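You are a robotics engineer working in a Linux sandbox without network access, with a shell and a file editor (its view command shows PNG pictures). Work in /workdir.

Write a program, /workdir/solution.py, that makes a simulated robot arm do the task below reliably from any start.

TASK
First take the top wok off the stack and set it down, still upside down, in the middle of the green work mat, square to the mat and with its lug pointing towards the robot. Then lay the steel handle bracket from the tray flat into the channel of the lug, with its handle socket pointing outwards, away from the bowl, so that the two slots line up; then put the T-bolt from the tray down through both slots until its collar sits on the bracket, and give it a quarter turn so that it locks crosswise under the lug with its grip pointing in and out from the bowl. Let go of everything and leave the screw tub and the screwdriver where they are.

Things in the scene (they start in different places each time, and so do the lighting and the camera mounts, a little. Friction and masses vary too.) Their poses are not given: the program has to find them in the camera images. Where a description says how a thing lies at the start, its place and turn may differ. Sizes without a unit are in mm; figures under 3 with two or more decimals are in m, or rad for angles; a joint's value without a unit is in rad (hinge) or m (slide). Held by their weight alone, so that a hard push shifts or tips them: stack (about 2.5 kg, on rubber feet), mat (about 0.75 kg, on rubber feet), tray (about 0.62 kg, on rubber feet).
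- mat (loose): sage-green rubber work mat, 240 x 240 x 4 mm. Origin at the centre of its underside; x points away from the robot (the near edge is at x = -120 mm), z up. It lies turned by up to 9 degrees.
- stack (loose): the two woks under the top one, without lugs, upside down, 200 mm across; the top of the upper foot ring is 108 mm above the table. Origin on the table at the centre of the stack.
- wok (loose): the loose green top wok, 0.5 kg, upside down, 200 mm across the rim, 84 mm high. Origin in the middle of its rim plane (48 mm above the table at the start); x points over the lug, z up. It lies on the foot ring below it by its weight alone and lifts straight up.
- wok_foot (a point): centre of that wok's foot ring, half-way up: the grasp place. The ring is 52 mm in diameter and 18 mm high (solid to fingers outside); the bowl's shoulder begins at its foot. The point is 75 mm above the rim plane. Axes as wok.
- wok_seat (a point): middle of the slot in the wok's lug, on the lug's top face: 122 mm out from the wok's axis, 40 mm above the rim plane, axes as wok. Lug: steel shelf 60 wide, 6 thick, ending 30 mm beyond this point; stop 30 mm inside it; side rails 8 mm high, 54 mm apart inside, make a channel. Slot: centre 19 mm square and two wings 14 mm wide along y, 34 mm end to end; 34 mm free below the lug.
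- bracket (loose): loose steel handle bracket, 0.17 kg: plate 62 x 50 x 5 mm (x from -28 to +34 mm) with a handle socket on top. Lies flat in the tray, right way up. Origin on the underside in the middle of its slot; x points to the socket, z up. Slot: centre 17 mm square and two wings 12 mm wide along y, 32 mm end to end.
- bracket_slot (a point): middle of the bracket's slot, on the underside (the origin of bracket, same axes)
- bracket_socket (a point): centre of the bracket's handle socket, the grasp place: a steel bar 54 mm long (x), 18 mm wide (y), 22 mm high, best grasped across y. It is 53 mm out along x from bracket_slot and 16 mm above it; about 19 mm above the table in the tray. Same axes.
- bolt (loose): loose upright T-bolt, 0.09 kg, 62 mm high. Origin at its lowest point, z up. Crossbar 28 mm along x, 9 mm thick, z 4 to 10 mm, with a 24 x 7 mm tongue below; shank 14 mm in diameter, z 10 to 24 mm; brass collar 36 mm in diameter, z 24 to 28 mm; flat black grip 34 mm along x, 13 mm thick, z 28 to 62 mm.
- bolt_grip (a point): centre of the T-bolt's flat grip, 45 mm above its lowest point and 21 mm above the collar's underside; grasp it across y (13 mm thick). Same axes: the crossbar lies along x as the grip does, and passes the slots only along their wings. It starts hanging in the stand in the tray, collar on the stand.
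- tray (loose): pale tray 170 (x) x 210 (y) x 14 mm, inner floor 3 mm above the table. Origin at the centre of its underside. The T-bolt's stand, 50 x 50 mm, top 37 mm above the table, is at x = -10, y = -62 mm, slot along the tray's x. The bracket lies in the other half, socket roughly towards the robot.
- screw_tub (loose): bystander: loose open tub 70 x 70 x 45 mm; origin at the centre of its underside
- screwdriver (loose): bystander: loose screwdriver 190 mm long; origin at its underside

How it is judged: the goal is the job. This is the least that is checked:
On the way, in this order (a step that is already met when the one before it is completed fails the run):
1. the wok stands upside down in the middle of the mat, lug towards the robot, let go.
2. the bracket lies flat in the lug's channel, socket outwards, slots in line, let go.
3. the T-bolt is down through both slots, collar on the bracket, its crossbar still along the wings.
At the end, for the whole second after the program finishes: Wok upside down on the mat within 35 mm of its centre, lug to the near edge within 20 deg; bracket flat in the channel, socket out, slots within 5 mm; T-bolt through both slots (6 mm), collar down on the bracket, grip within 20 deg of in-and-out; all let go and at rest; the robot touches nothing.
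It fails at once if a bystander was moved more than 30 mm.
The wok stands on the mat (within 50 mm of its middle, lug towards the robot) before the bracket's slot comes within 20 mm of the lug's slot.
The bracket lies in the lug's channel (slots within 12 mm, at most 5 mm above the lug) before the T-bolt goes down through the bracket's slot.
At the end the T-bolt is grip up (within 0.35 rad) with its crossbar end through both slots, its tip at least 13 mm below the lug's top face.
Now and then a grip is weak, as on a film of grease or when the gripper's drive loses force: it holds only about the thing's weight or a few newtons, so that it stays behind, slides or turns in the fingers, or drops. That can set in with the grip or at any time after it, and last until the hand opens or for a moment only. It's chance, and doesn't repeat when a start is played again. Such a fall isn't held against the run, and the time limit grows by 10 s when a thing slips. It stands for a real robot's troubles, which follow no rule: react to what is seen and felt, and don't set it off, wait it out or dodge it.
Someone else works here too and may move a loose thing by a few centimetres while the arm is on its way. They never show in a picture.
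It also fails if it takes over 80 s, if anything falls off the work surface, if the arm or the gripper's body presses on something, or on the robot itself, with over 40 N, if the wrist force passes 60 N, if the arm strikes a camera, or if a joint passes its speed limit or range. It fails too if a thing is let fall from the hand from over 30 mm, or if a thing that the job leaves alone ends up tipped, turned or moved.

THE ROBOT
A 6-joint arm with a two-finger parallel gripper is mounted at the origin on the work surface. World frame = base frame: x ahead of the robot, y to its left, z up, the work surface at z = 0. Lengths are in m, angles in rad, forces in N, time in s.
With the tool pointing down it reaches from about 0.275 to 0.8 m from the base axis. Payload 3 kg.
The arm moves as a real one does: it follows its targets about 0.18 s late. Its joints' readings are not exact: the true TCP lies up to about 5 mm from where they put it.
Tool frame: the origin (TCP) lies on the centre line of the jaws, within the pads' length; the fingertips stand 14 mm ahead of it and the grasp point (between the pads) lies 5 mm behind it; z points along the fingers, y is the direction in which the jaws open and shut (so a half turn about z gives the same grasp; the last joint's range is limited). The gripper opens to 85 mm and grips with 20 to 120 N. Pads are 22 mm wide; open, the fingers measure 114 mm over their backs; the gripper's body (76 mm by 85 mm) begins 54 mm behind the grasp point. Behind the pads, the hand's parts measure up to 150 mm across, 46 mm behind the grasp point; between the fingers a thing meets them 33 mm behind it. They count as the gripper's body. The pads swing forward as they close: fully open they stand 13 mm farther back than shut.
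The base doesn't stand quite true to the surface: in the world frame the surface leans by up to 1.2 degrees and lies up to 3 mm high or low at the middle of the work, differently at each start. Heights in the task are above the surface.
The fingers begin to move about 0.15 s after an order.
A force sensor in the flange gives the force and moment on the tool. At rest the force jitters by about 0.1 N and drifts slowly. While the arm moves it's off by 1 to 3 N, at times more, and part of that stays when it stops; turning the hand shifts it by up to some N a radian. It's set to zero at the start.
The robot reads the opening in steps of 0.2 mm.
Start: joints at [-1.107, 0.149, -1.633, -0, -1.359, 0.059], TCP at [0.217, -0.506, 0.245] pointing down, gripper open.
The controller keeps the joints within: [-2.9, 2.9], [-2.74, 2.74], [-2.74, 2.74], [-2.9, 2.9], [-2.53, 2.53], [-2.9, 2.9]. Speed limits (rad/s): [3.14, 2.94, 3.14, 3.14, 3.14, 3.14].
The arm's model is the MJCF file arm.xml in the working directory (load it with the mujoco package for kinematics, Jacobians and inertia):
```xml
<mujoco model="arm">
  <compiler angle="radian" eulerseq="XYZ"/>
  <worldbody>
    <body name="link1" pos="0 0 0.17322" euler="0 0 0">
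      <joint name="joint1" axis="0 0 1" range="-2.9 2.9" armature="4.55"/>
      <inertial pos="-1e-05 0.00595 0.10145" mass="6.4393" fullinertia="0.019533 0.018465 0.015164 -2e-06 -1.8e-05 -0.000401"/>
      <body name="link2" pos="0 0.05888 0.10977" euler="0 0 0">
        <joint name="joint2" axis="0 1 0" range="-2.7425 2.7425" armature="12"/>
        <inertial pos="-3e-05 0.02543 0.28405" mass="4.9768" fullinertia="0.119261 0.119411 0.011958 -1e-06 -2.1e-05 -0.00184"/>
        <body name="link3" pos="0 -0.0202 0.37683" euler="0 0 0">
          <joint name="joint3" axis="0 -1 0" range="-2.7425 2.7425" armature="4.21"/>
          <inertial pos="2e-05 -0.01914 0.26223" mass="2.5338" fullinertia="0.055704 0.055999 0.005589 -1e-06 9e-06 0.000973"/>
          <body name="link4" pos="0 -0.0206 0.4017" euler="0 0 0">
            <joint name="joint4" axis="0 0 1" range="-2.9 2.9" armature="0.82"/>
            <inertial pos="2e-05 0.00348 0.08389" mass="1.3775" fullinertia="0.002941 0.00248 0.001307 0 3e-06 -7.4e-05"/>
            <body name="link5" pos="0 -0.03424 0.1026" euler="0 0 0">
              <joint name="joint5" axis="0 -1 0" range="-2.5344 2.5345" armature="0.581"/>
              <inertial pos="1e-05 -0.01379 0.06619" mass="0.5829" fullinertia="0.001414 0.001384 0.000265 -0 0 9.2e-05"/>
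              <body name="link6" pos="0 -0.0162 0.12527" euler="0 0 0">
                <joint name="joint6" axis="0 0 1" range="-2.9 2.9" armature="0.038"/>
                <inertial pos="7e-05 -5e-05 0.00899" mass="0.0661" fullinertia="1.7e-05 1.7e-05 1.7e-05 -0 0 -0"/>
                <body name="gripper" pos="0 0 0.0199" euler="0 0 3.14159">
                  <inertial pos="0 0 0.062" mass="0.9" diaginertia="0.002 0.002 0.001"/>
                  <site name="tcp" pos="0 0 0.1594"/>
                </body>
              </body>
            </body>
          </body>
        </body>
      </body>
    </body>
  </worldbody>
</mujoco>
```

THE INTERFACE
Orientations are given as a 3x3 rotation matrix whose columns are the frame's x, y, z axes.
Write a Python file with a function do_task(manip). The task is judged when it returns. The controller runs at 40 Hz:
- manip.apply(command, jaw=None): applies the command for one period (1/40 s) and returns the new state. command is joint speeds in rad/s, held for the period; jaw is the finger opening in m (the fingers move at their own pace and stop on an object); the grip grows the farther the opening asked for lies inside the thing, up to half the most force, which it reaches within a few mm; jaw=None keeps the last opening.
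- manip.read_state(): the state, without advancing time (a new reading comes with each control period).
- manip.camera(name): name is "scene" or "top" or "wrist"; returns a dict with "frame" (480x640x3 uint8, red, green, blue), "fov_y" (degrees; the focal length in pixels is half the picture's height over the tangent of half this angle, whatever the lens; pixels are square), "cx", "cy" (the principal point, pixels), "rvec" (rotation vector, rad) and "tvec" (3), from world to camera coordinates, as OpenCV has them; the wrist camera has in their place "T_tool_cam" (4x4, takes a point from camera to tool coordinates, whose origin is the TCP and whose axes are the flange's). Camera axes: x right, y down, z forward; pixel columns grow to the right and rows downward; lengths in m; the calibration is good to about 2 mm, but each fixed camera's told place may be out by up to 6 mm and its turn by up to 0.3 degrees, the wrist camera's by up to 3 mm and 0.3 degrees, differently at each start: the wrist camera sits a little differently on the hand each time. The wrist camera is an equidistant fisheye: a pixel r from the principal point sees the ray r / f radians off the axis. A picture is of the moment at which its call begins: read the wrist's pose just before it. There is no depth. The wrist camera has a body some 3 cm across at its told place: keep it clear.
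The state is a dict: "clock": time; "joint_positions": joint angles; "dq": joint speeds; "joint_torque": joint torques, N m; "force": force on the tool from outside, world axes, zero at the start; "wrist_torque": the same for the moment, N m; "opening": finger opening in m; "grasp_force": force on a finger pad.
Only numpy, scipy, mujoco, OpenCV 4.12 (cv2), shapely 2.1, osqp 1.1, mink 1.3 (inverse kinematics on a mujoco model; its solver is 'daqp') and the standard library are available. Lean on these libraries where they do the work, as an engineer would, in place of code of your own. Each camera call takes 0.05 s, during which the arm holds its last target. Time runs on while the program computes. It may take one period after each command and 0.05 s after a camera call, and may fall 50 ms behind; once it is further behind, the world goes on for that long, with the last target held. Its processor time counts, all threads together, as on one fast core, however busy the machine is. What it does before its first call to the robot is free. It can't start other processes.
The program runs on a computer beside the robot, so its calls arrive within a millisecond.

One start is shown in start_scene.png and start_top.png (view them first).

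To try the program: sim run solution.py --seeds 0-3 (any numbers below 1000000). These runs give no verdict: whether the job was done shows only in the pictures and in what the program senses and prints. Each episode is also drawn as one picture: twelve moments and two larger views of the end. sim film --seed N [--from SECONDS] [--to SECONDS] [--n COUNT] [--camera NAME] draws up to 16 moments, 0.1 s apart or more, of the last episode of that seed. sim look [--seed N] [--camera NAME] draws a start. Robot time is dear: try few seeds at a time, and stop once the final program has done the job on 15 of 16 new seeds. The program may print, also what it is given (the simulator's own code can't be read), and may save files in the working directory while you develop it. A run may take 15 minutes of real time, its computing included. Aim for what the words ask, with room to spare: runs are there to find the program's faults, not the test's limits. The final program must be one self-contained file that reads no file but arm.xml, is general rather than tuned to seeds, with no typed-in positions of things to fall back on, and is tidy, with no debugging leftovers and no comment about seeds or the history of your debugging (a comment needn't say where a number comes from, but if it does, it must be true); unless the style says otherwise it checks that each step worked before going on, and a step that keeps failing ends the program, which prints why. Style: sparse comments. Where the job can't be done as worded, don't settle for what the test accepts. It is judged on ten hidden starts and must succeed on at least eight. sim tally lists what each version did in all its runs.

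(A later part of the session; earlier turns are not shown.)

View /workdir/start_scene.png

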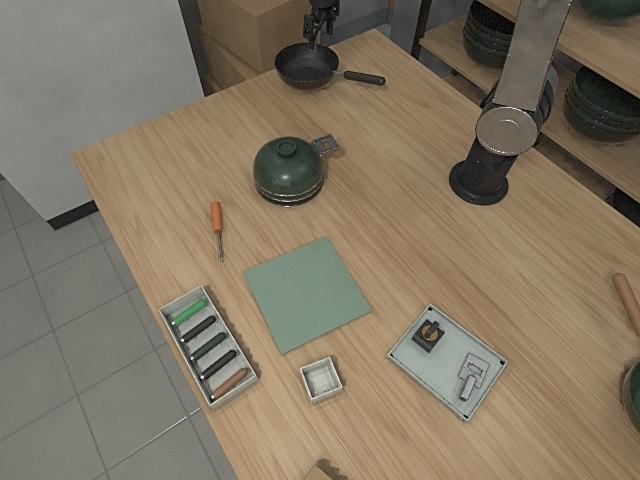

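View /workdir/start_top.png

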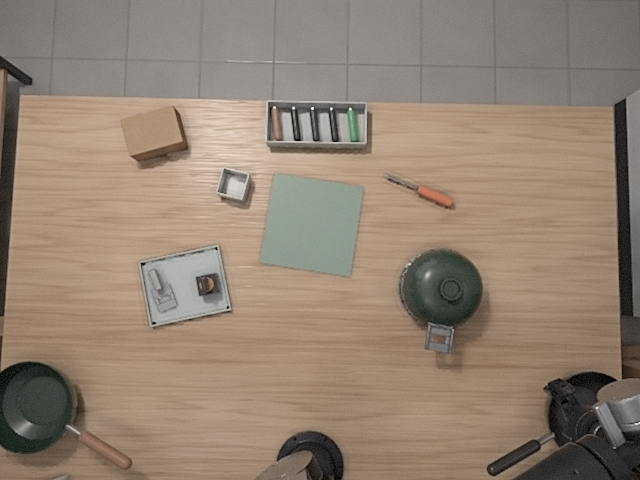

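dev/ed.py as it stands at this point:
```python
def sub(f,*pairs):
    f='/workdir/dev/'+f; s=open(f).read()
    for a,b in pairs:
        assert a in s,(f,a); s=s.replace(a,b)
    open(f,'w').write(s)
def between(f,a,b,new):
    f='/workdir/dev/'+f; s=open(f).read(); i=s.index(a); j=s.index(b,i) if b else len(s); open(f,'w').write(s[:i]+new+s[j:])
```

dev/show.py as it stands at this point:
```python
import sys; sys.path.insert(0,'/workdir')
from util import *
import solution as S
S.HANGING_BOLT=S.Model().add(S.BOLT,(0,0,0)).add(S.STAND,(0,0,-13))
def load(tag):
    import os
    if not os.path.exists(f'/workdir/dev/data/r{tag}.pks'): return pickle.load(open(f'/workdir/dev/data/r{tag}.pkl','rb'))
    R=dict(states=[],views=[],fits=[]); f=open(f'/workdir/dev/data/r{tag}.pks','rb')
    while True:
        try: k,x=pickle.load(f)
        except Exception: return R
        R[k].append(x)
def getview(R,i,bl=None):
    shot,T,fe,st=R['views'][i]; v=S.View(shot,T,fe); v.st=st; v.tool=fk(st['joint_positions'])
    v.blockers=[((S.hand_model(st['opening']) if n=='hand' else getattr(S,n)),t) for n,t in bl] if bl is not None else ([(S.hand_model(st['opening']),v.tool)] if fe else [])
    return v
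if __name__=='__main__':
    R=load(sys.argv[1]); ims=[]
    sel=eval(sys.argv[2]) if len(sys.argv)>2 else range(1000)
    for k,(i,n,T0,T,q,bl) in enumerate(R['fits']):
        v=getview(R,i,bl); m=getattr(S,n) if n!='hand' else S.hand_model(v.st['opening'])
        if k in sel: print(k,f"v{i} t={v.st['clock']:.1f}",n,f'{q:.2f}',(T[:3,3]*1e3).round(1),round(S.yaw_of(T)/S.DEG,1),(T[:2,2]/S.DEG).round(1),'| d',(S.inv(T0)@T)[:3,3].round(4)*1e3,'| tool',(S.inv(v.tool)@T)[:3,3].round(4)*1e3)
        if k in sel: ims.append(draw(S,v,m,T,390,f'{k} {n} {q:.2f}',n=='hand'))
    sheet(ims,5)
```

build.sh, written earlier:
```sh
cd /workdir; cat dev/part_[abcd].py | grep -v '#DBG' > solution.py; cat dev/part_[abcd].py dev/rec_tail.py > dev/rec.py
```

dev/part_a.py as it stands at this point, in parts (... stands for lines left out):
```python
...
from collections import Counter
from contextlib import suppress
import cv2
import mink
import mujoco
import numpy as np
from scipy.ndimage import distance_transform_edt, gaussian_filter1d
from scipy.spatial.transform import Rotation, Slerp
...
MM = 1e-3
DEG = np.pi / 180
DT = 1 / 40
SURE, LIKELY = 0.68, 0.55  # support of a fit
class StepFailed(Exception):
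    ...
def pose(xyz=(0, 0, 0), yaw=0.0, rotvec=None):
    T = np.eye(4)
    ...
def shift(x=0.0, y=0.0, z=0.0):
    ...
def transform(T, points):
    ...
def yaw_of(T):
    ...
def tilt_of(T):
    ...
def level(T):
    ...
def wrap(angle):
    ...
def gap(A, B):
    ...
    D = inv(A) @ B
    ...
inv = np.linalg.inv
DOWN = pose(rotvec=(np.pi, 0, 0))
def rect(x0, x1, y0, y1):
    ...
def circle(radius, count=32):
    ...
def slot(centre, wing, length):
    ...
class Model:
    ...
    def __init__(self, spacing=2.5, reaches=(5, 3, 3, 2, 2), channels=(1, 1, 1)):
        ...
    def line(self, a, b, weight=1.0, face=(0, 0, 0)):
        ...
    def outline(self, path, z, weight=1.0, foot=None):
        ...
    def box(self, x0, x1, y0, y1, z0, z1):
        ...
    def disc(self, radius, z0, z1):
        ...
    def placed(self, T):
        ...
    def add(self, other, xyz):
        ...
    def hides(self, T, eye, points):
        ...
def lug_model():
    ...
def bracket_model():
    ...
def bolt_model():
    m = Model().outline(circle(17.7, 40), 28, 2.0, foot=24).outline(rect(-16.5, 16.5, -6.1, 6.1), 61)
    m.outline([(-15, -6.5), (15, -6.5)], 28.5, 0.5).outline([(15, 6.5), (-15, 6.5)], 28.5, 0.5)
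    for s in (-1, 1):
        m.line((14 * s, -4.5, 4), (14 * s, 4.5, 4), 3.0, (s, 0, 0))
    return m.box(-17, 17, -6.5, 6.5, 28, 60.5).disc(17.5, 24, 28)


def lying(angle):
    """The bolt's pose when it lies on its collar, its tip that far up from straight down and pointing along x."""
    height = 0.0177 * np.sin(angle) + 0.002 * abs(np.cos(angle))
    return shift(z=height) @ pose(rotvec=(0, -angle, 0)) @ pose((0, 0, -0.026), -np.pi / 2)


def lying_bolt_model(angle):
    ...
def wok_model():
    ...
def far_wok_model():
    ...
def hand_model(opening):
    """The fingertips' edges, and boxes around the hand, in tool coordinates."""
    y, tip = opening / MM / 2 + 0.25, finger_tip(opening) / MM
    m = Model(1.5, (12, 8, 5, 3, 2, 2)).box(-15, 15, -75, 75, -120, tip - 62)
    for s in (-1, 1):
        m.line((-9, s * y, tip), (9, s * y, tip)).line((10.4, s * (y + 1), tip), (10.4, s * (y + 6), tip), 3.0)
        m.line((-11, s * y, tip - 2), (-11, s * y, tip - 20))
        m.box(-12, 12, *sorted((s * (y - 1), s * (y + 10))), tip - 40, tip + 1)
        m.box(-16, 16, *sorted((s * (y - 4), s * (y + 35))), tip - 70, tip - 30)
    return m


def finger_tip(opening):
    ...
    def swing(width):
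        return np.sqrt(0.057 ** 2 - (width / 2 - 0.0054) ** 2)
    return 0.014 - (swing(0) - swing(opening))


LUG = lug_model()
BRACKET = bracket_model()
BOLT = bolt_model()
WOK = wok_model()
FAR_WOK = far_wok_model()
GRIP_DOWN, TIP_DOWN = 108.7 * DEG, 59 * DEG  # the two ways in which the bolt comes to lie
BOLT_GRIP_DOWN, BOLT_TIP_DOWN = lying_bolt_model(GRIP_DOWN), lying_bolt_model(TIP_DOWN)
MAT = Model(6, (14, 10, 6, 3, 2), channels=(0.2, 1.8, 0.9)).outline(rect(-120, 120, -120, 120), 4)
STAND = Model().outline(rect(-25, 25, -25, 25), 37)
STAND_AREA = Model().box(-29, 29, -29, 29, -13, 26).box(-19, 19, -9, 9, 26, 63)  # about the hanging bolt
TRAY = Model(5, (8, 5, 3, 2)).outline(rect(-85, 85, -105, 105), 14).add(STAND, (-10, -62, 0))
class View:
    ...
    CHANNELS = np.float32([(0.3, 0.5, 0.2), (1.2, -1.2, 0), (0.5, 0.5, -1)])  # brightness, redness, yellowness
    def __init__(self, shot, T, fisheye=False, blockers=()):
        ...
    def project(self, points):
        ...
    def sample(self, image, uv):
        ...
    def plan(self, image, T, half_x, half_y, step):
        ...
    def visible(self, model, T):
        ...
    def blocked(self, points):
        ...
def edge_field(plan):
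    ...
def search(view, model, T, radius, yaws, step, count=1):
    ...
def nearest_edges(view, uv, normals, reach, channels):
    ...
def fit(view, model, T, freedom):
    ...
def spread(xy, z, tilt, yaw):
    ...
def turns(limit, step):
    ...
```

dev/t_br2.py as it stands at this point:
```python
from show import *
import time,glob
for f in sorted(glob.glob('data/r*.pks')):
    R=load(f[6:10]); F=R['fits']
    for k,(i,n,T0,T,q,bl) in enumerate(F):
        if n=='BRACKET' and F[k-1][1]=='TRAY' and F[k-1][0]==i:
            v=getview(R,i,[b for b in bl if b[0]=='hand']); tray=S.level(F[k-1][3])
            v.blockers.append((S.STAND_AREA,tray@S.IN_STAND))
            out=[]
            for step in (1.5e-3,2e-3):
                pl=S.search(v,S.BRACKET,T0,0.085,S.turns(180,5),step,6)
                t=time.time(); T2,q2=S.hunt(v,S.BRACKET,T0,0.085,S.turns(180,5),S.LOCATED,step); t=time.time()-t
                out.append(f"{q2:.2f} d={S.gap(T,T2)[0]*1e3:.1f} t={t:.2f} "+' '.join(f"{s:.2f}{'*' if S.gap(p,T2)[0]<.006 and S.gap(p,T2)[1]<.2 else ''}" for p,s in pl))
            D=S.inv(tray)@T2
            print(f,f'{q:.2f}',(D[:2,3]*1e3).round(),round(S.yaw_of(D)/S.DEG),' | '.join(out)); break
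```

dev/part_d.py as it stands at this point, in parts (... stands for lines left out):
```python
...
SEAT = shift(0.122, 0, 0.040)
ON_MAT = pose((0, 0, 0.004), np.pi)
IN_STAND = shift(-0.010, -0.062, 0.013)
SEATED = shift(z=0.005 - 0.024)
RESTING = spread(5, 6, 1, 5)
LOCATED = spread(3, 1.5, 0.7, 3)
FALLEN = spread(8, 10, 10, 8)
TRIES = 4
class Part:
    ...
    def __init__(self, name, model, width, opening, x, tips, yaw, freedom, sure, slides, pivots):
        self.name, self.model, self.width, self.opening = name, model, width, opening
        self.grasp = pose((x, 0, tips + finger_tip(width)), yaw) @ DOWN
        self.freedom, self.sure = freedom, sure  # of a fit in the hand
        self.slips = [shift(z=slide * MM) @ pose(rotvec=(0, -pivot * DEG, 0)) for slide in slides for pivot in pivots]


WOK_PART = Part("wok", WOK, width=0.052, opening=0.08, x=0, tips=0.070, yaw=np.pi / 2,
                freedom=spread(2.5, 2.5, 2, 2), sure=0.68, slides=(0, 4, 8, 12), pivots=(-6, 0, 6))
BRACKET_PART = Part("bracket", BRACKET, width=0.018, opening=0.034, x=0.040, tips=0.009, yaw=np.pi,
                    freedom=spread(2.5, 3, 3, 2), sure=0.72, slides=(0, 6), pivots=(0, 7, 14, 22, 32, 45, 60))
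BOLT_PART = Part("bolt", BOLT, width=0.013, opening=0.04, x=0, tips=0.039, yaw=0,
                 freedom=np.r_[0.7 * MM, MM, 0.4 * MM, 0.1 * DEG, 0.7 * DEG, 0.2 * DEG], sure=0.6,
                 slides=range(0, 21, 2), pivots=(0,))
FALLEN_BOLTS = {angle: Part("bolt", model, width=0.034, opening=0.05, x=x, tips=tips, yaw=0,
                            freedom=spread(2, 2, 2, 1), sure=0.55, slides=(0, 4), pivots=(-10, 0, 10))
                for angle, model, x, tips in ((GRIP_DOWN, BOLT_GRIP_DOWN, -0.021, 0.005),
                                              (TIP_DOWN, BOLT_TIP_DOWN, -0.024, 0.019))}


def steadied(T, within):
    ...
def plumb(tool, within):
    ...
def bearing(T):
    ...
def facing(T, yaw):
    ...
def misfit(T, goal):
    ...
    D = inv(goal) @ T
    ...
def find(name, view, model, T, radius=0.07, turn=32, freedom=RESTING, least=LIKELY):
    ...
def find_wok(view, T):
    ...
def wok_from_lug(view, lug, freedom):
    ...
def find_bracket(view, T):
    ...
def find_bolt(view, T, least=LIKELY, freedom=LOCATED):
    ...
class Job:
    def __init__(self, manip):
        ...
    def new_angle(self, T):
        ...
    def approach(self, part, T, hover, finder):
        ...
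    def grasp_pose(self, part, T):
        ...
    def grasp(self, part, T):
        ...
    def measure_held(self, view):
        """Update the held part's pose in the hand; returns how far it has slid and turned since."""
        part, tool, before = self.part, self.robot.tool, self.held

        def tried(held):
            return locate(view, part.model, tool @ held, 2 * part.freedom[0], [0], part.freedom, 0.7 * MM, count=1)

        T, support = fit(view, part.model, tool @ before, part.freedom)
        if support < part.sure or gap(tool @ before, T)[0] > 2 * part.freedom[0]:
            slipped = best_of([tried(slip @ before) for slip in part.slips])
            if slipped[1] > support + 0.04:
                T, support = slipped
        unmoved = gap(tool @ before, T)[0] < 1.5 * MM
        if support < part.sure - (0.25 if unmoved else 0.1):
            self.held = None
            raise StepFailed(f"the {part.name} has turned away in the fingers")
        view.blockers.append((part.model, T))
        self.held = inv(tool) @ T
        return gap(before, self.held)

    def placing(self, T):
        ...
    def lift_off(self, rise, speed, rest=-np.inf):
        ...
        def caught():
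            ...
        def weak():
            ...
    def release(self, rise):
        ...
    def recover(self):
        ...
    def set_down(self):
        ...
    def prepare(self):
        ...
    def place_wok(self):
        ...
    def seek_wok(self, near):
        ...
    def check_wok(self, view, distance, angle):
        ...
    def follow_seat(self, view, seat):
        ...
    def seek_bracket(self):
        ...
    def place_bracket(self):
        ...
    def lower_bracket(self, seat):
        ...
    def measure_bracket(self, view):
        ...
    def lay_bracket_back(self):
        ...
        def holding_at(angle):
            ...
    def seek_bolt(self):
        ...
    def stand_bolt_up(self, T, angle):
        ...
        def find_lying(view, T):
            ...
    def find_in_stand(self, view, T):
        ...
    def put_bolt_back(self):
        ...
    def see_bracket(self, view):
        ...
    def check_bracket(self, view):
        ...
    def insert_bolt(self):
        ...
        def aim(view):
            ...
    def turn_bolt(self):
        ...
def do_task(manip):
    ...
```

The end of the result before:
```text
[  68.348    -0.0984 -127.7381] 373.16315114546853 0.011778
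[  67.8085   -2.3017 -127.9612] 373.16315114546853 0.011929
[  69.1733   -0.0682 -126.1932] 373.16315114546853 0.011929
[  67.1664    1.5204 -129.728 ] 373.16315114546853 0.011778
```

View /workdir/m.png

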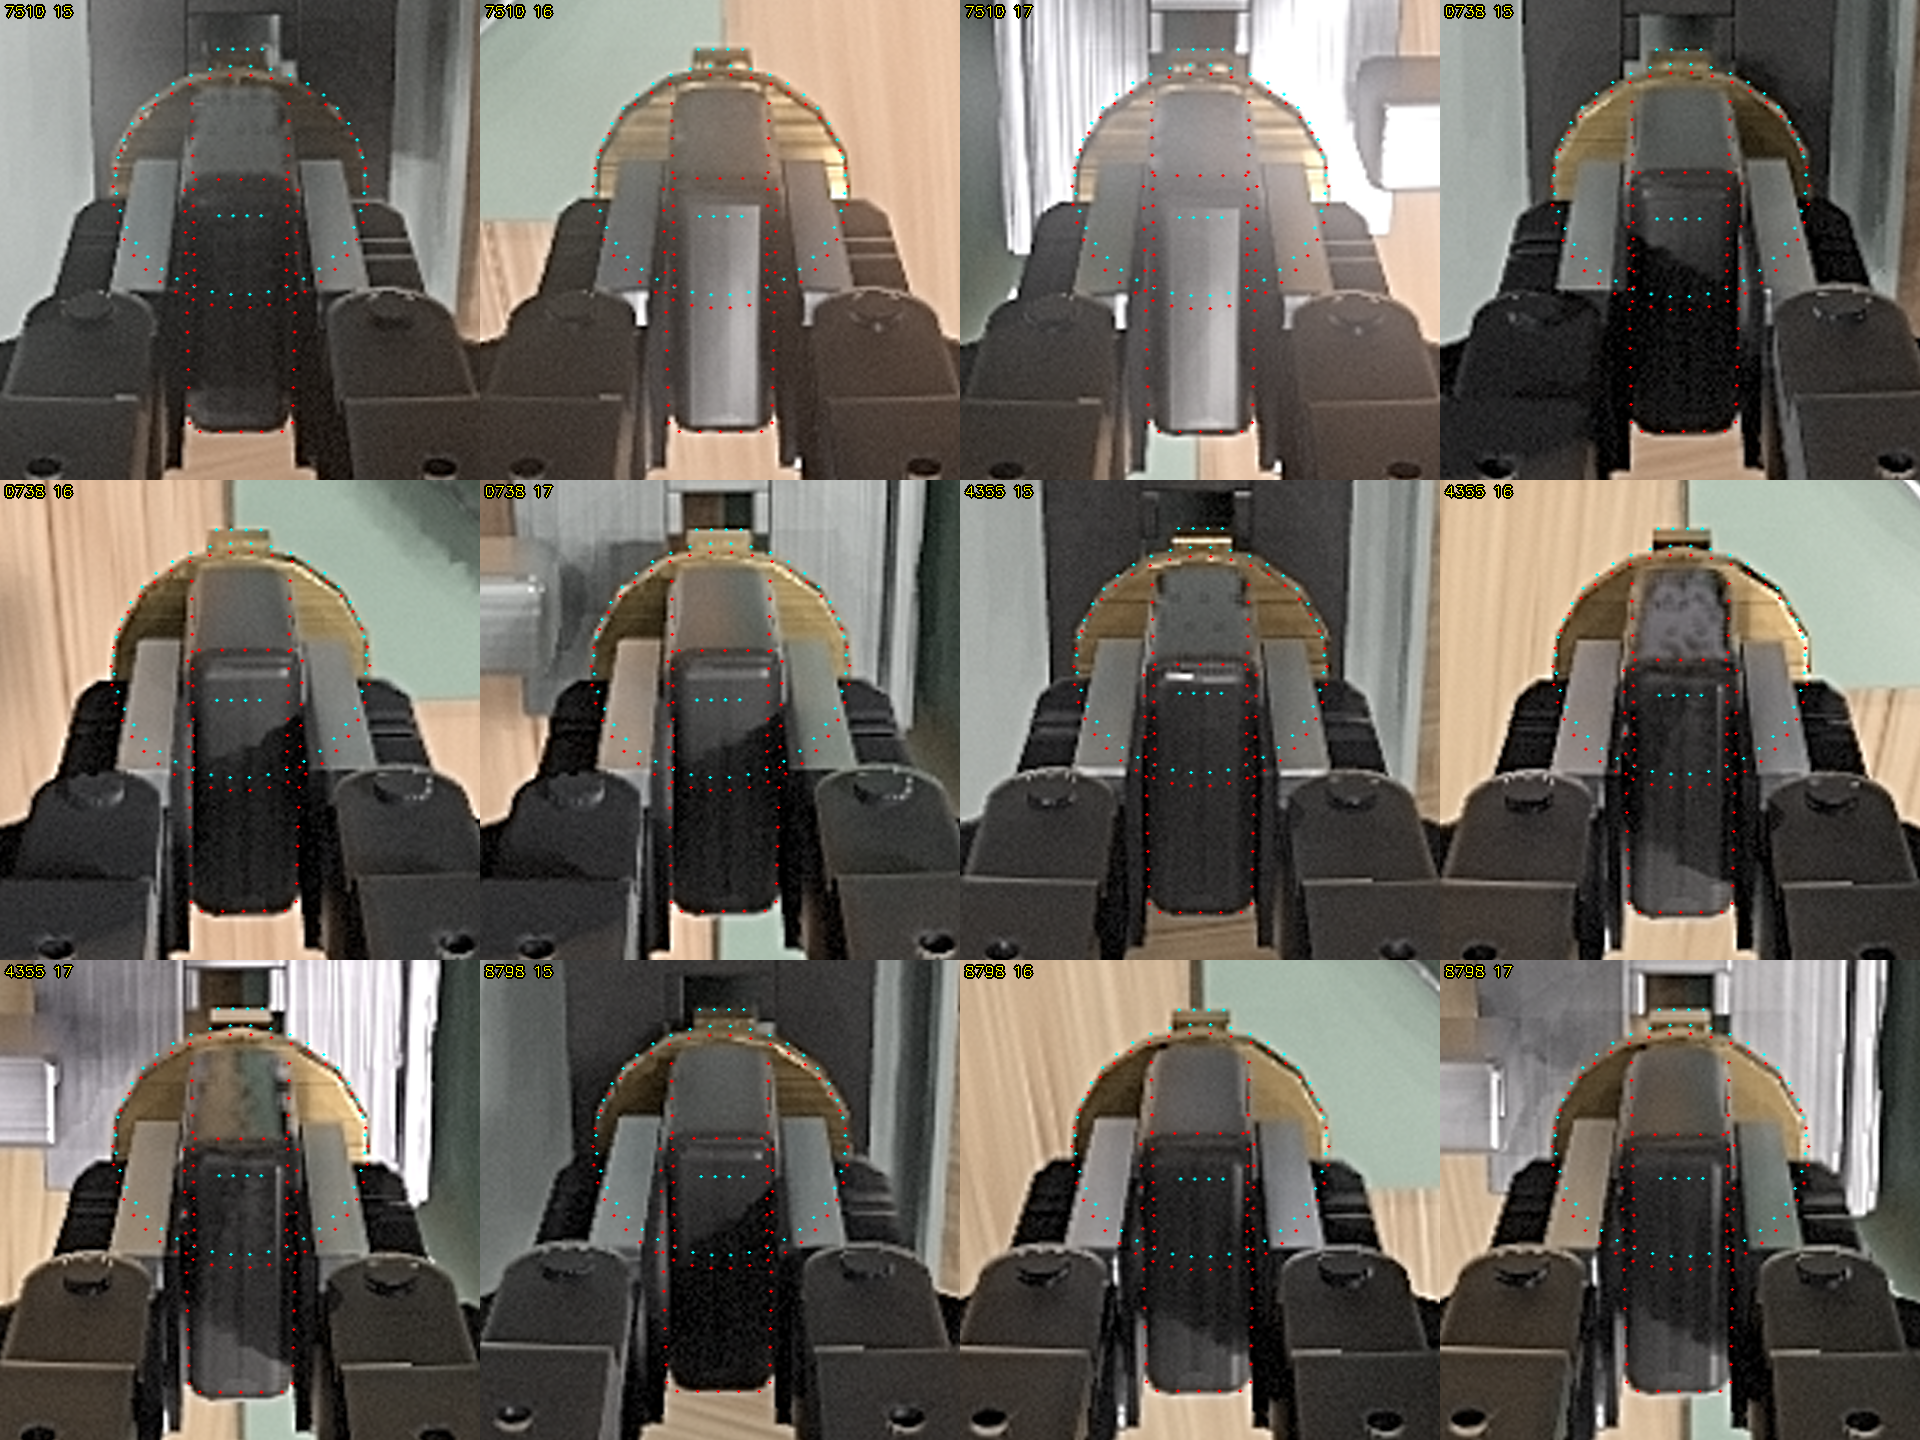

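```bash
cd /workdir/dev && python - <<'E'
from ed import *
sub('part_a.py',
('''def lying(angle):''','''def held_bolt_model():
    """The outline that the wrist camera sees between the fingers. The grip's far end shows how deep it hangs."""
    m = Model(1.2, (6, 4, 3, 2, 2)).line((14, -4, 4), (14, 4, 4), 1.5).line((-16.5, -4, 61), (-16.5, 4, 61), 3.0)
    arc = circle(17.7, 40)
    m.outline(arc[2:9], 24).outline(arc[32:39], 24)
    m.boxes = BOLT.boxes + (0, 0, 0)
    return m


def lying(angle):'''),
("BOLT = bolt_model()\n","BOLT = bolt_model()\nHELD_BOLT = held_bolt_model()\n"),
(".box(-15, 15, -75, 75, -120, tip - 62)",".box(-15, 15, -75, 75, -120, -59)"),
("sorted((s * (y - 4), s * (y + 35))), tip - 70, tip - 30)","sorted((s * (y - 2), s * (y + 35))), tip - 75, tip - 30)"))
E
cd ..; sh dev/build.sh; cd dev; cat > t12.py <<'E'
from show import *
import glob
MM,DEG=S.MM,S.DEG
M=S.HELD_BOLT
free=np.r_[.6*MM,MM,3*MM,.1*DEG,.7*DEG,.2*DEG]
ims=[]
for f in sorted(glob.glob('data/r*.pks')):
    tag=f[6:10]; R=load(tag); seen=set(); out=[]; held=S.inv(S.BOLT_PART.grasp); br=None
    for i,n,T0,T,q,bl in R['fits']:
        v=getview(R,i,[b for b in bl if b[0]=='hand'])
        if n=='BRACKET' and seen and v.st['opening']<.014: br=T; tb=v.st['clock']
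        if n=='BOLT' and v.st['opening']<.014 and i not in seen and len(seen)<3:
            seen.add(i)
            T2,q2=S.fit(v,M,v.tool@held,free); held=S.inv(v.tool)@T2
            out.append(f"{q2:.2f} x{held[0,3]*1e3:5.1f} y{held[1,3]*1e3:5.1f} z{held[2,3]*1e3:5.1f} t{held[0,2]/DEG:5.1f}")
            if len(seen)==1: ims.append(draw(S,v,M,T2,330,f'{tag} {q2:.2f}'))
    tz=''
    if br is not None:
        z=[fk(s['joint_positions'])[2,3] for c,s,j in R['states'] if tb<s['clock']<tb+6 and s['opening']<.014]
        tz=f"touch {(min(z)-br[2,3]+.019)*1e3:.1f}"
    if out: print(tag,' | '.join(out),tz)
sheet(ims,6)
E
python t12.py
```

View /workdir/m.png

```text
0275 0.93 x -0.8 y -0.2 z 55.8 t  0.8 
0444 0.93 x  0.2 y  0.2 z 53.5 t -0.2 
0659 0.97 x -1.3 y -0.2 z 54.9 t  0.9 | 0.97 x -2.2 y -0.1 z 55.6 t  1.4 | 0.92 x -1.9 y -0.1 z 55.9 t  0.9 touch 54.0
0738 0.92 x -0.2 y  0.0 z 54.1 t  0.1 | 0.97 x -0.5 y  0.1 z 54.6 t  0.0 | 0.96 x -0.5 y  0.1 z 55.1 t -0.2 touch 52.5
1798 0.94 x  0.1 y  0.0 z 53.6 t -0.0 | 0.98 x -0.1 y -0.0 z 53.9 t -0.1 | 0.92 x -0.0 y -0.1 z 54.2 t -0.5 touch 52.5
1859 0.93 x -0.5 y  0.1 z 54.7 t  0.2 | 0.98 x -0.6 y -0.3 z 54.3 t  0.5 | 0.88 x -0.5 y -0.4 z 54.4 t  0.4 touch 53.1
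2740 0.94 x -0.6 y  0.0 z 55.4 t  0.4 | 0.78 x -1.2 y  0.2 z 55.8 t  0.9 | 0.92 x -0.8 y  0.3 z 56.0 t  0.5 touch 55.2
3589 0.88 x -0.3 y  0.4 z 54.3 t  0.4 | 0.99 x -0.8 y  0.2 z 55.1 t  0.6 | 0.93 x -0.8 y  0.2 z 55.3 t  0.5 touch 51.7
3693 0.74 x -0.7 y -0.3 z 53.7 t  0.5 
4248 0.95 x  0.4 y  0.2 z 53.3 t -0.4 | 0.95 x -0.1 y  0.0 z 54.4 t -0.4 | 0.90 x -0.2 y -0.0 z 55.0 t -0.6 touch 52.8
4355 0.82 x  0.6 y  0.1 z 52.4 t -0.3 | 0.98 x  0.2 y  0.1 z 53.2 t -0.3 | 0.90 x  0.3 y  0.1 z 53.5 t -0.7 touch 51.5
5514 0.88 x -0.4 y -0.1 z 53.4 t  0.4 | 0.78 x -0.5 y -0.2 z 53.2 t  0.2 
6229 0.79 x -0.9 y  0.5 z 53.2 t  0.8 | 0.80 x -0.7 y -0.3 z 53.2 t  0.7 | 0.73 x -0.2 y -0.4 z 53.2 t  0.2 touch 51.3
6807 0.91 x -0.6 y  0.2 z 54.1 t  0.4 | 0.88 x -1.0 y  0.0 z 53.1 t  0.3 | 0.79 x -1.4 y  0.1 z 53.5 t  0.6 touch 51.3
7045 0.97 x  1.0 y  0.0 z 52.0 t -0.8 | 0.92 x  0.7 y  0.0 z 53.0 t -1.0 | 0.81 x  0.7 y  0.1 z 53.6 t -1.4 touch 51.5
7510 0.71 x -0.5 y  0.4 z 54.4 t  0.2 | 0.98 x -0.3 y -0.2 z 55.0 t -0.1 | 0.93 x -0.2 y -0.2 z 55.3 t -0.5 touch 52.3
7645 0.85 x -0.2 y  0.1 z 54.5 t -0.1 | 0.96 x  0.1 y  0.0 z 54.1 t -0.3 | 0.89 x  0.2 y  0.0 z 54.0 t -0.4 touch 52.9
7814 0.78 x  0.0 y -0.4 z 53.8 t -0.1 | 0.96 x  0.1 y  0.1 z 53.6 t -0.1 | 0.92 x  0.2 y  0.1 z 53.7 t -0.1 touch 50.6
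8798 0.90 x  0.3 y -0.1 z 53.7 t -0.3 | 0.92 x -0.0 y  0.0 z 54.6 t -0.4 | 0.86 x  0.1 y  0.1 z 55.1 t -0.9 touch 52.4
9746 0.94 x -0.4 y  0.0 z 54.6 t  0.2
```

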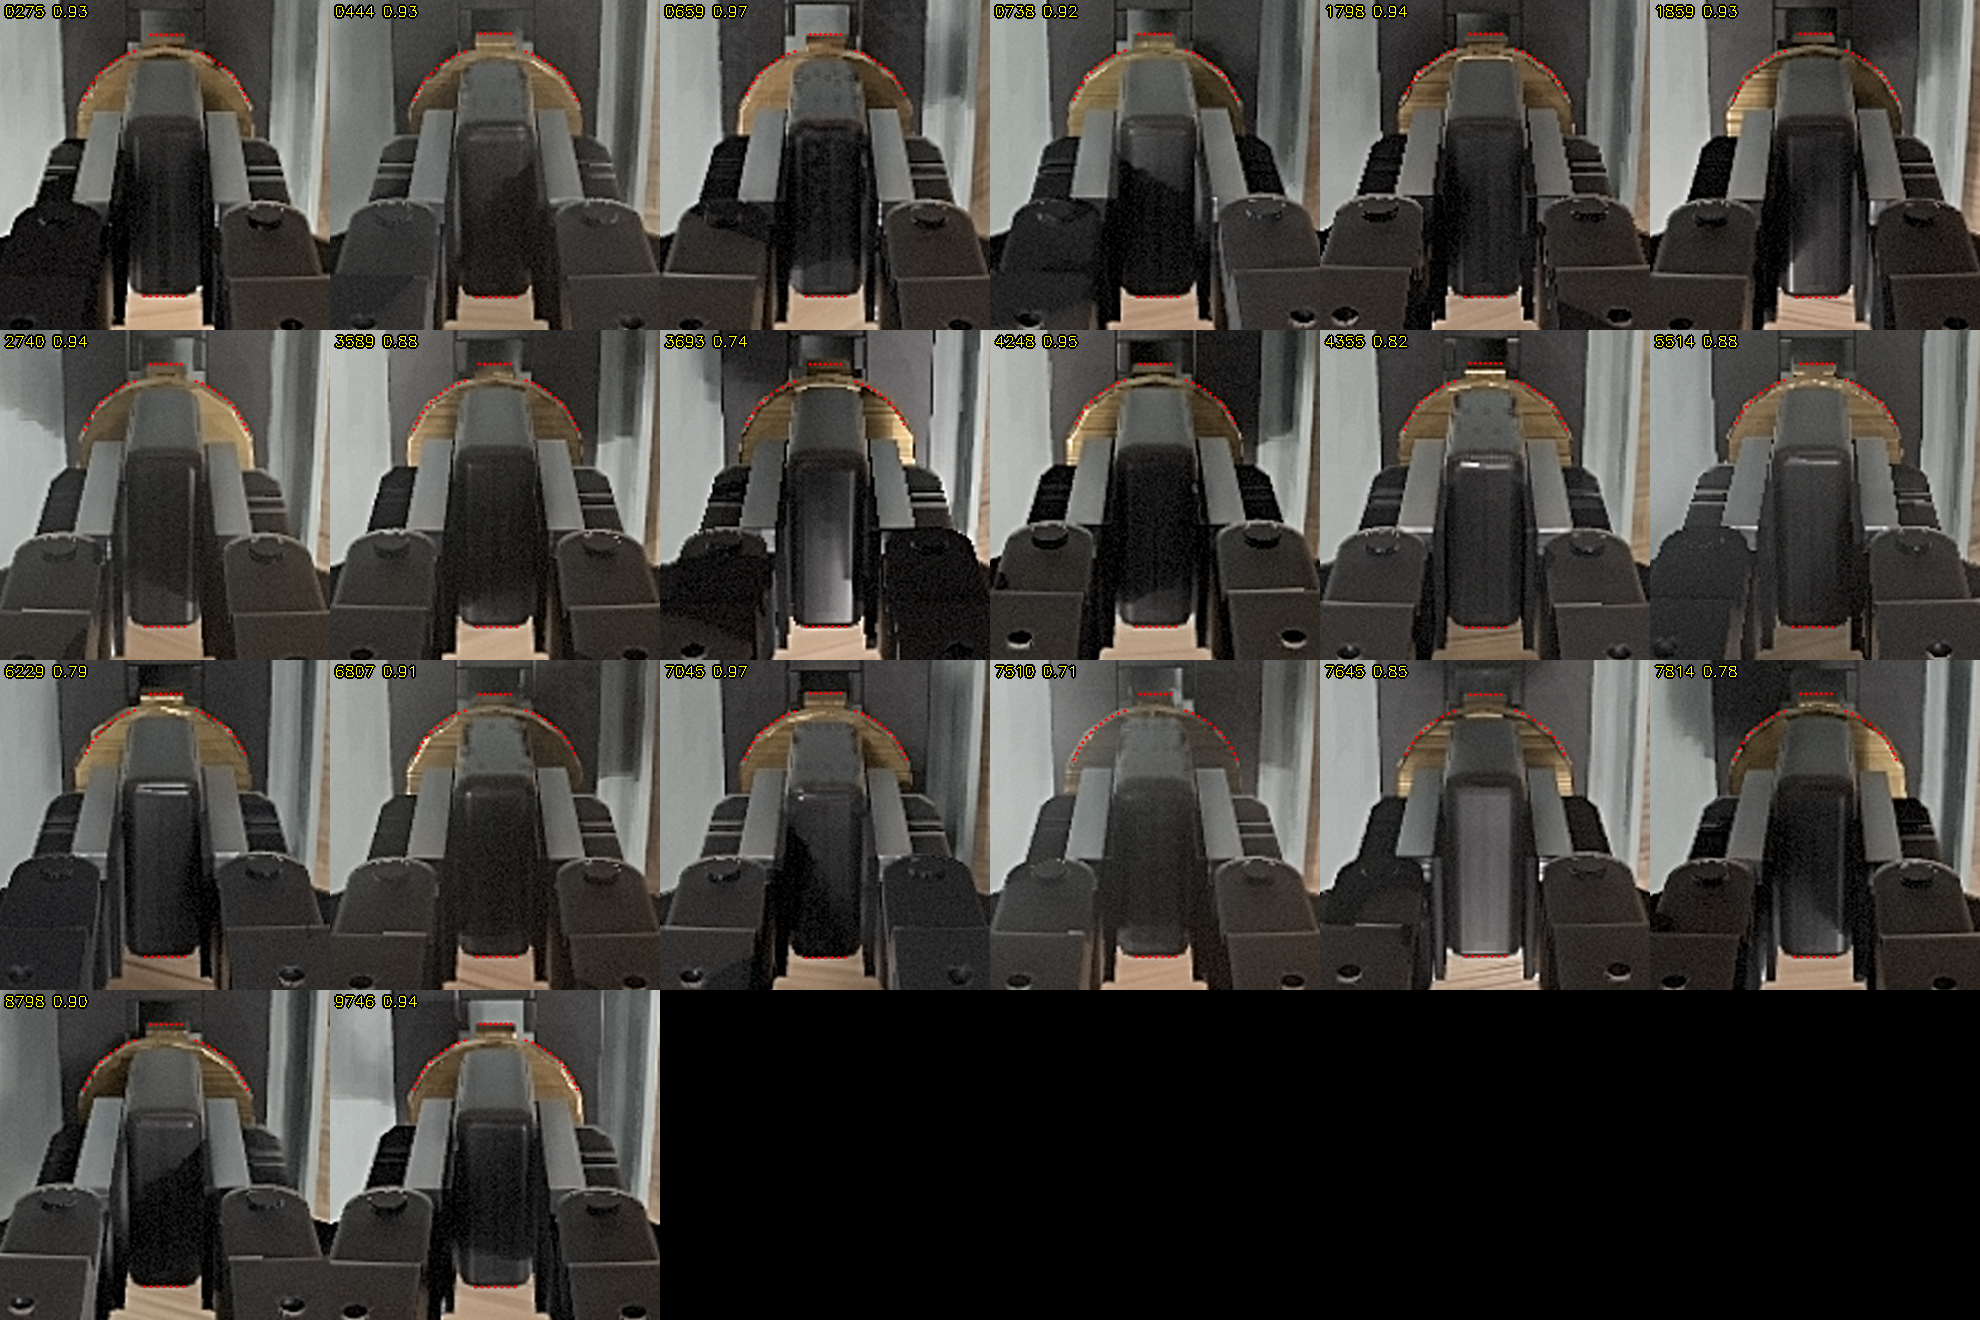

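```bash
cd /workdir/dev && python - <<'E'
from ed import *
sub('part_a.py',
(".line((-16.5, -4, 61), (-16.5, 4, 61), 3.0)",".line((-16, -4, 61), (-16, 4, 61), 3.0)"),
("""    m.outline(arc[2:9], 24).outline(arc[32:39], 24)
    m.boxes = BOLT.boxes + (0, 0, 0)
    return m
""","""    m.outline(arc[2:9], 24).outline(arc[32:39], 24)
    m.boxes = BOLT.boxes
    return m
"""))
sub('part_d.py',
("""BOLT_PART = Part("bolt", BOLT, width=0.013, opening=0.04, x=0, tips=0.039, yaw=0,
                 freedom=np.r_[0.7 * MM, MM, 0.4 * MM, 0.1 * DEG, 0.7 * DEG, 0.2 * DEG], sure=0.6,
                 slides=range(0, 21, 2), pivots=(0,))""",
"""BOLT_PART = Part("bolt", HELD_BOLT, width=0.013, opening=0.04, x=0, tips=0.039, yaw=0,
                 freedom=np.r_[0.6 * MM, MM, 2 * MM, 0.1 * DEG, 0.5 * DEG, 0.2 * DEG], sure=0.72,
                 slides=range(0, 21, 3), pivots=(0,))"""),
("""            return locate(view, part.model, tool @ held, 2 * part.freedom[0], [0], part.freedom, 0.7 * MM, count=1)
""","""            return locate(view, part.model, tool @ held, 2 * part.freedom[0], [0], part.freedom, 0.7 * MM, count=1)
"""),
("if support < part.sure or gap(tool @ before, T)[0] > 2 * part.freedom[0]:","if support < part.sure:"))
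E
cd ..; sh dev/build.sh; cd dev; cat > t13.py <<'E'
from show import *
import glob,types
MM,DEG=S.MM,S.DEG
def measure(v,held):
    j=S.Job.__new__(S.Job); j.part=S.BOLT_PART; j.held=held; j.robot=types.SimpleNamespace(tool=v.tool); nb=len(v.blockers)
    try: j.measure_held(v)
    except S.StepFailed: return None
    del v.blockers[nb:]; return j.held
E={}
for f in sorted(glob.glob('data/r*.pks')):
    tag=f[6:10]; R=load(tag); seen=set(); out=[]; held=S.inv(S.BOLT_PART.grasp); br=None
    for i,n,T0,T,q,bl in R['fits']:
        v=getview(R,i,[b for b in bl if b[0]=='hand'])
        if n=='BRACKET' and seen and v.st['opening']<.014: br=T; tb=v.st['clock']
        if n in('BOLT','HELD_BOLT') and v.st['opening']<.014 and i not in seen and len(seen)<3:
            seen.add(i); old=S.inv(v.tool)@T
            held=measure(v,held)
            out.append(f"x{held[0,3]*1e3:5.1f} ({old[0,3]*1e3:4.1f}) z{held[2,3]*1e3:5.1f} t{held[0,2]/DEG:5.1f}")
            for s in (2,3,4,5,6,8,11,16):
                h=measure(v,S.shift(z=-s*MM)@held); E.setdefault(('slide',s),[]).append((h-held)[:3,3]*1e3 if h is not None else [np.nan]*3)
            for a in (-6,-3,3,6):
                h=measure(v,S.pose(rotvec=(0,a*DEG,0))@held); E.setdefault(('pivot',a),[]).append((h-held)[:3,3]*1e3 if h is not None else [np.nan]*3)
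    tz=''
    if br is not None:
        z=[fk(s['joint_positions'])[2,3] for c,s,j in R['states'] if tb<s['clock']<tb+6 and s['opening']<.014]
        tz=f"touch {(min(z)-br[2,3]+.019)*1e3:.1f}"
    if out: print(tag,' | '.join(out),tz)
for k,e in E.items():
    e=np.array(e); print(k,'lost',np.isnan(e[:,0]).sum(),'of',len(e),'mean',np.nanmean(e,0).round(1),'max',np.nanmax(abs(e),0).round(1),'n(|x|>1.2)',(abs(e[:,0])>1.2).sum())
E
python t13.py
```

```text
0275 x -0.5 (-0.1) z 55.0 t  0.4 
0444 x  0.4 ( 0.3) z 52.6 t -0.3 
0659 x -0.9 (-1.9) z 54.2 t  0.5 | x -1.7 (-2.5) z 55.0 t  0.9 | x -1.5 (-1.8) z 55.1 t  0.6 touch 54.0
0738 x  0.0 ( 0.1) z 53.3 t -0.0 | x -0.1 (-0.1) z 53.6 t -0.1 | x -0.1 (-0.1) z 54.0 t -0.2 touch 52.5
1798 x  0.3 ( 0.2) z 52.7 t -0.1 | x  0.2 ( 0.1) z 52.8 t -0.2 | x  0.3 ( 0.2) z 52.9 t -0.4 touch 52.5
1859 x -0.2 (-0.1) z 53.8 t  0.0 | x -0.3 (-0.4) z 53.5 t  0.2 | x -0.2 (-0.3) z 53.6 t  0.2 touch 53.1
2740 x -0.3 ( 0.1) z 54.6 t  0.2 | x -0.8 (-0.6) z 55.1 t  0.5 | x -0.5 ( 0.1) z 55.0 t  0.3 touch 55.2
3589 x -0.1 ( 0.0) z 53.5 t  0.1 | x -0.4 (-0.2) z 54.2 t  0.3 | x -0.5 (-0.3) z 54.4 t  0.3 touch 51.7
3693 x -0.5 ( 0.6) z 53.0 t  0.2 
4248 x  0.6 ( 0.4) z 52.3 t -0.4 | x  0.3 ( 0.2) z 53.2 t -0.4 | x  0.1 ( 0.2) z 53.6 t -0.6 touch 52.8
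4355 x  0.7 ( 0.2) z 51.5 t -0.3 | x  0.5 ( 0.1) z 52.1 t -0.4 | x  0.6 ( 0.3) z 52.3 t -0.6 touch 51.5
5514 x -0.1 (-0.3) z 52.7 t  0.2 | x -0.3 (-0.4) z 52.4 t  0.0 
6229 x -0.6 ( 0.2) z 52.6 t  0.3 | x -0.2 ( 0.4) z 52.5 t  0.1 | x  0.0 ( 0.7) z 52.5 t -0.1 touch 51.3
6807 x -0.4 (-0.4) z 53.4 t  0.2 | x -0.8 (-0.8) z 52.4 t  0.0 | x -0.8 (-0.8) z 52.8 t  0.1 touch 51.3
7045 x  1.0 ( 0.8) z 51.0 t -0.5 | x  0.9 ( 0.6) z 51.6 t -0.7 | x  1.0 ( 0.8) z 51.9 t -1.0 touch 51.5
7510 x -0.8 ( 0.4) z 54.6 t -0.0 | x -0.2 ( 0.2) z 54.5 t -0.4 | x  0.1 ( 0.5) z 54.5 t -0.6 touch 52.3
7645 x  0.0 ( 0.3) z 53.5 t -0.2 | x  0.5 ( 0.5) z 52.8 t -0.4 | x  0.5 ( 0.5) z 52.9 t -0.4 touch 52.9
7814 x  0.2 ( 0.4) z 53.0 t -0.1 | x  0.4 ( 0.2) z 52.7 t -0.2 | x  0.5 ( 0.1) z 52.6 t -0.2 touch 50.6
8798 x  0.3 ( 0.4) z 52.9 t -0.2 | x  0.1 ( 0.5) z 53.5 t -0.3 | x  0.3 ( 0.7) z 53.8 t -0.6 touch 52.4
9746 x -0.1 ( 0.0) z 53.8 t  0.1 
('slide', 2) lost 0 of 51 mean [ 0.1  0.  -0.2] max [1.1 0.3 1.1] n(|x|>1.2) 0
('slide', 3) lost 0 of 51 mean [ 0.1  0.  -0.3] max [1.1 0.3 1.3] n(|x|>1.2) 0
('slide', 4) lost 0 of 51 mean [ 0.2  0.  -0.4] max [0.9 0.2 1. ] n(|x|>1.2) 0
('slide', 5) lost 0 of 51 mean [-0.  0. -0.] max [1.3 0.5 4.2] n(|x|>1.2) 2
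('slide', 6) lost 0 of 51 mean [-0.1  0.   0.1] max [1.4 0.5 4.4] n(|x|>1.2) 3
('slide', 8) lost 0 of 51 mean [-0.1  0.   0.2] max [1.3 0.5 4.6] n(|x|>1.2) 1
('slide', 11) lost 0 of 51 mean [-0.1  0.   0.1] max [ 1.1  0.5 13.1] n(|x|>1.2) 0
('slide', 16) lost 0 of 51 mean [-0.   0.  -0.2] max [ 1.2  0.5 15.4] n(|x|>1.2) 0
('pivot', -6) lost 1 of 51 mean [-5.   0.3 -0.3] max [6.2 1.9 4.5] n(|x|>1.2) 50
('pivot', -3) lost 0 of 51 mean [-2.1  0.1 -0.6] max [3.5 1.1 1.7] n(|x|>1.2) 49
('pivot', 3) lost 0 of 51 mean [ 1.2 -0.   1.5] max [2.2 0.4 2.6] n(|x|>1.2) 20
('pivot', 6) lost 34 of 51 mean [ 4.9 -0.3 -0.1] max [5.7 1.3 2.4] n(|x|>1.2) 17
```

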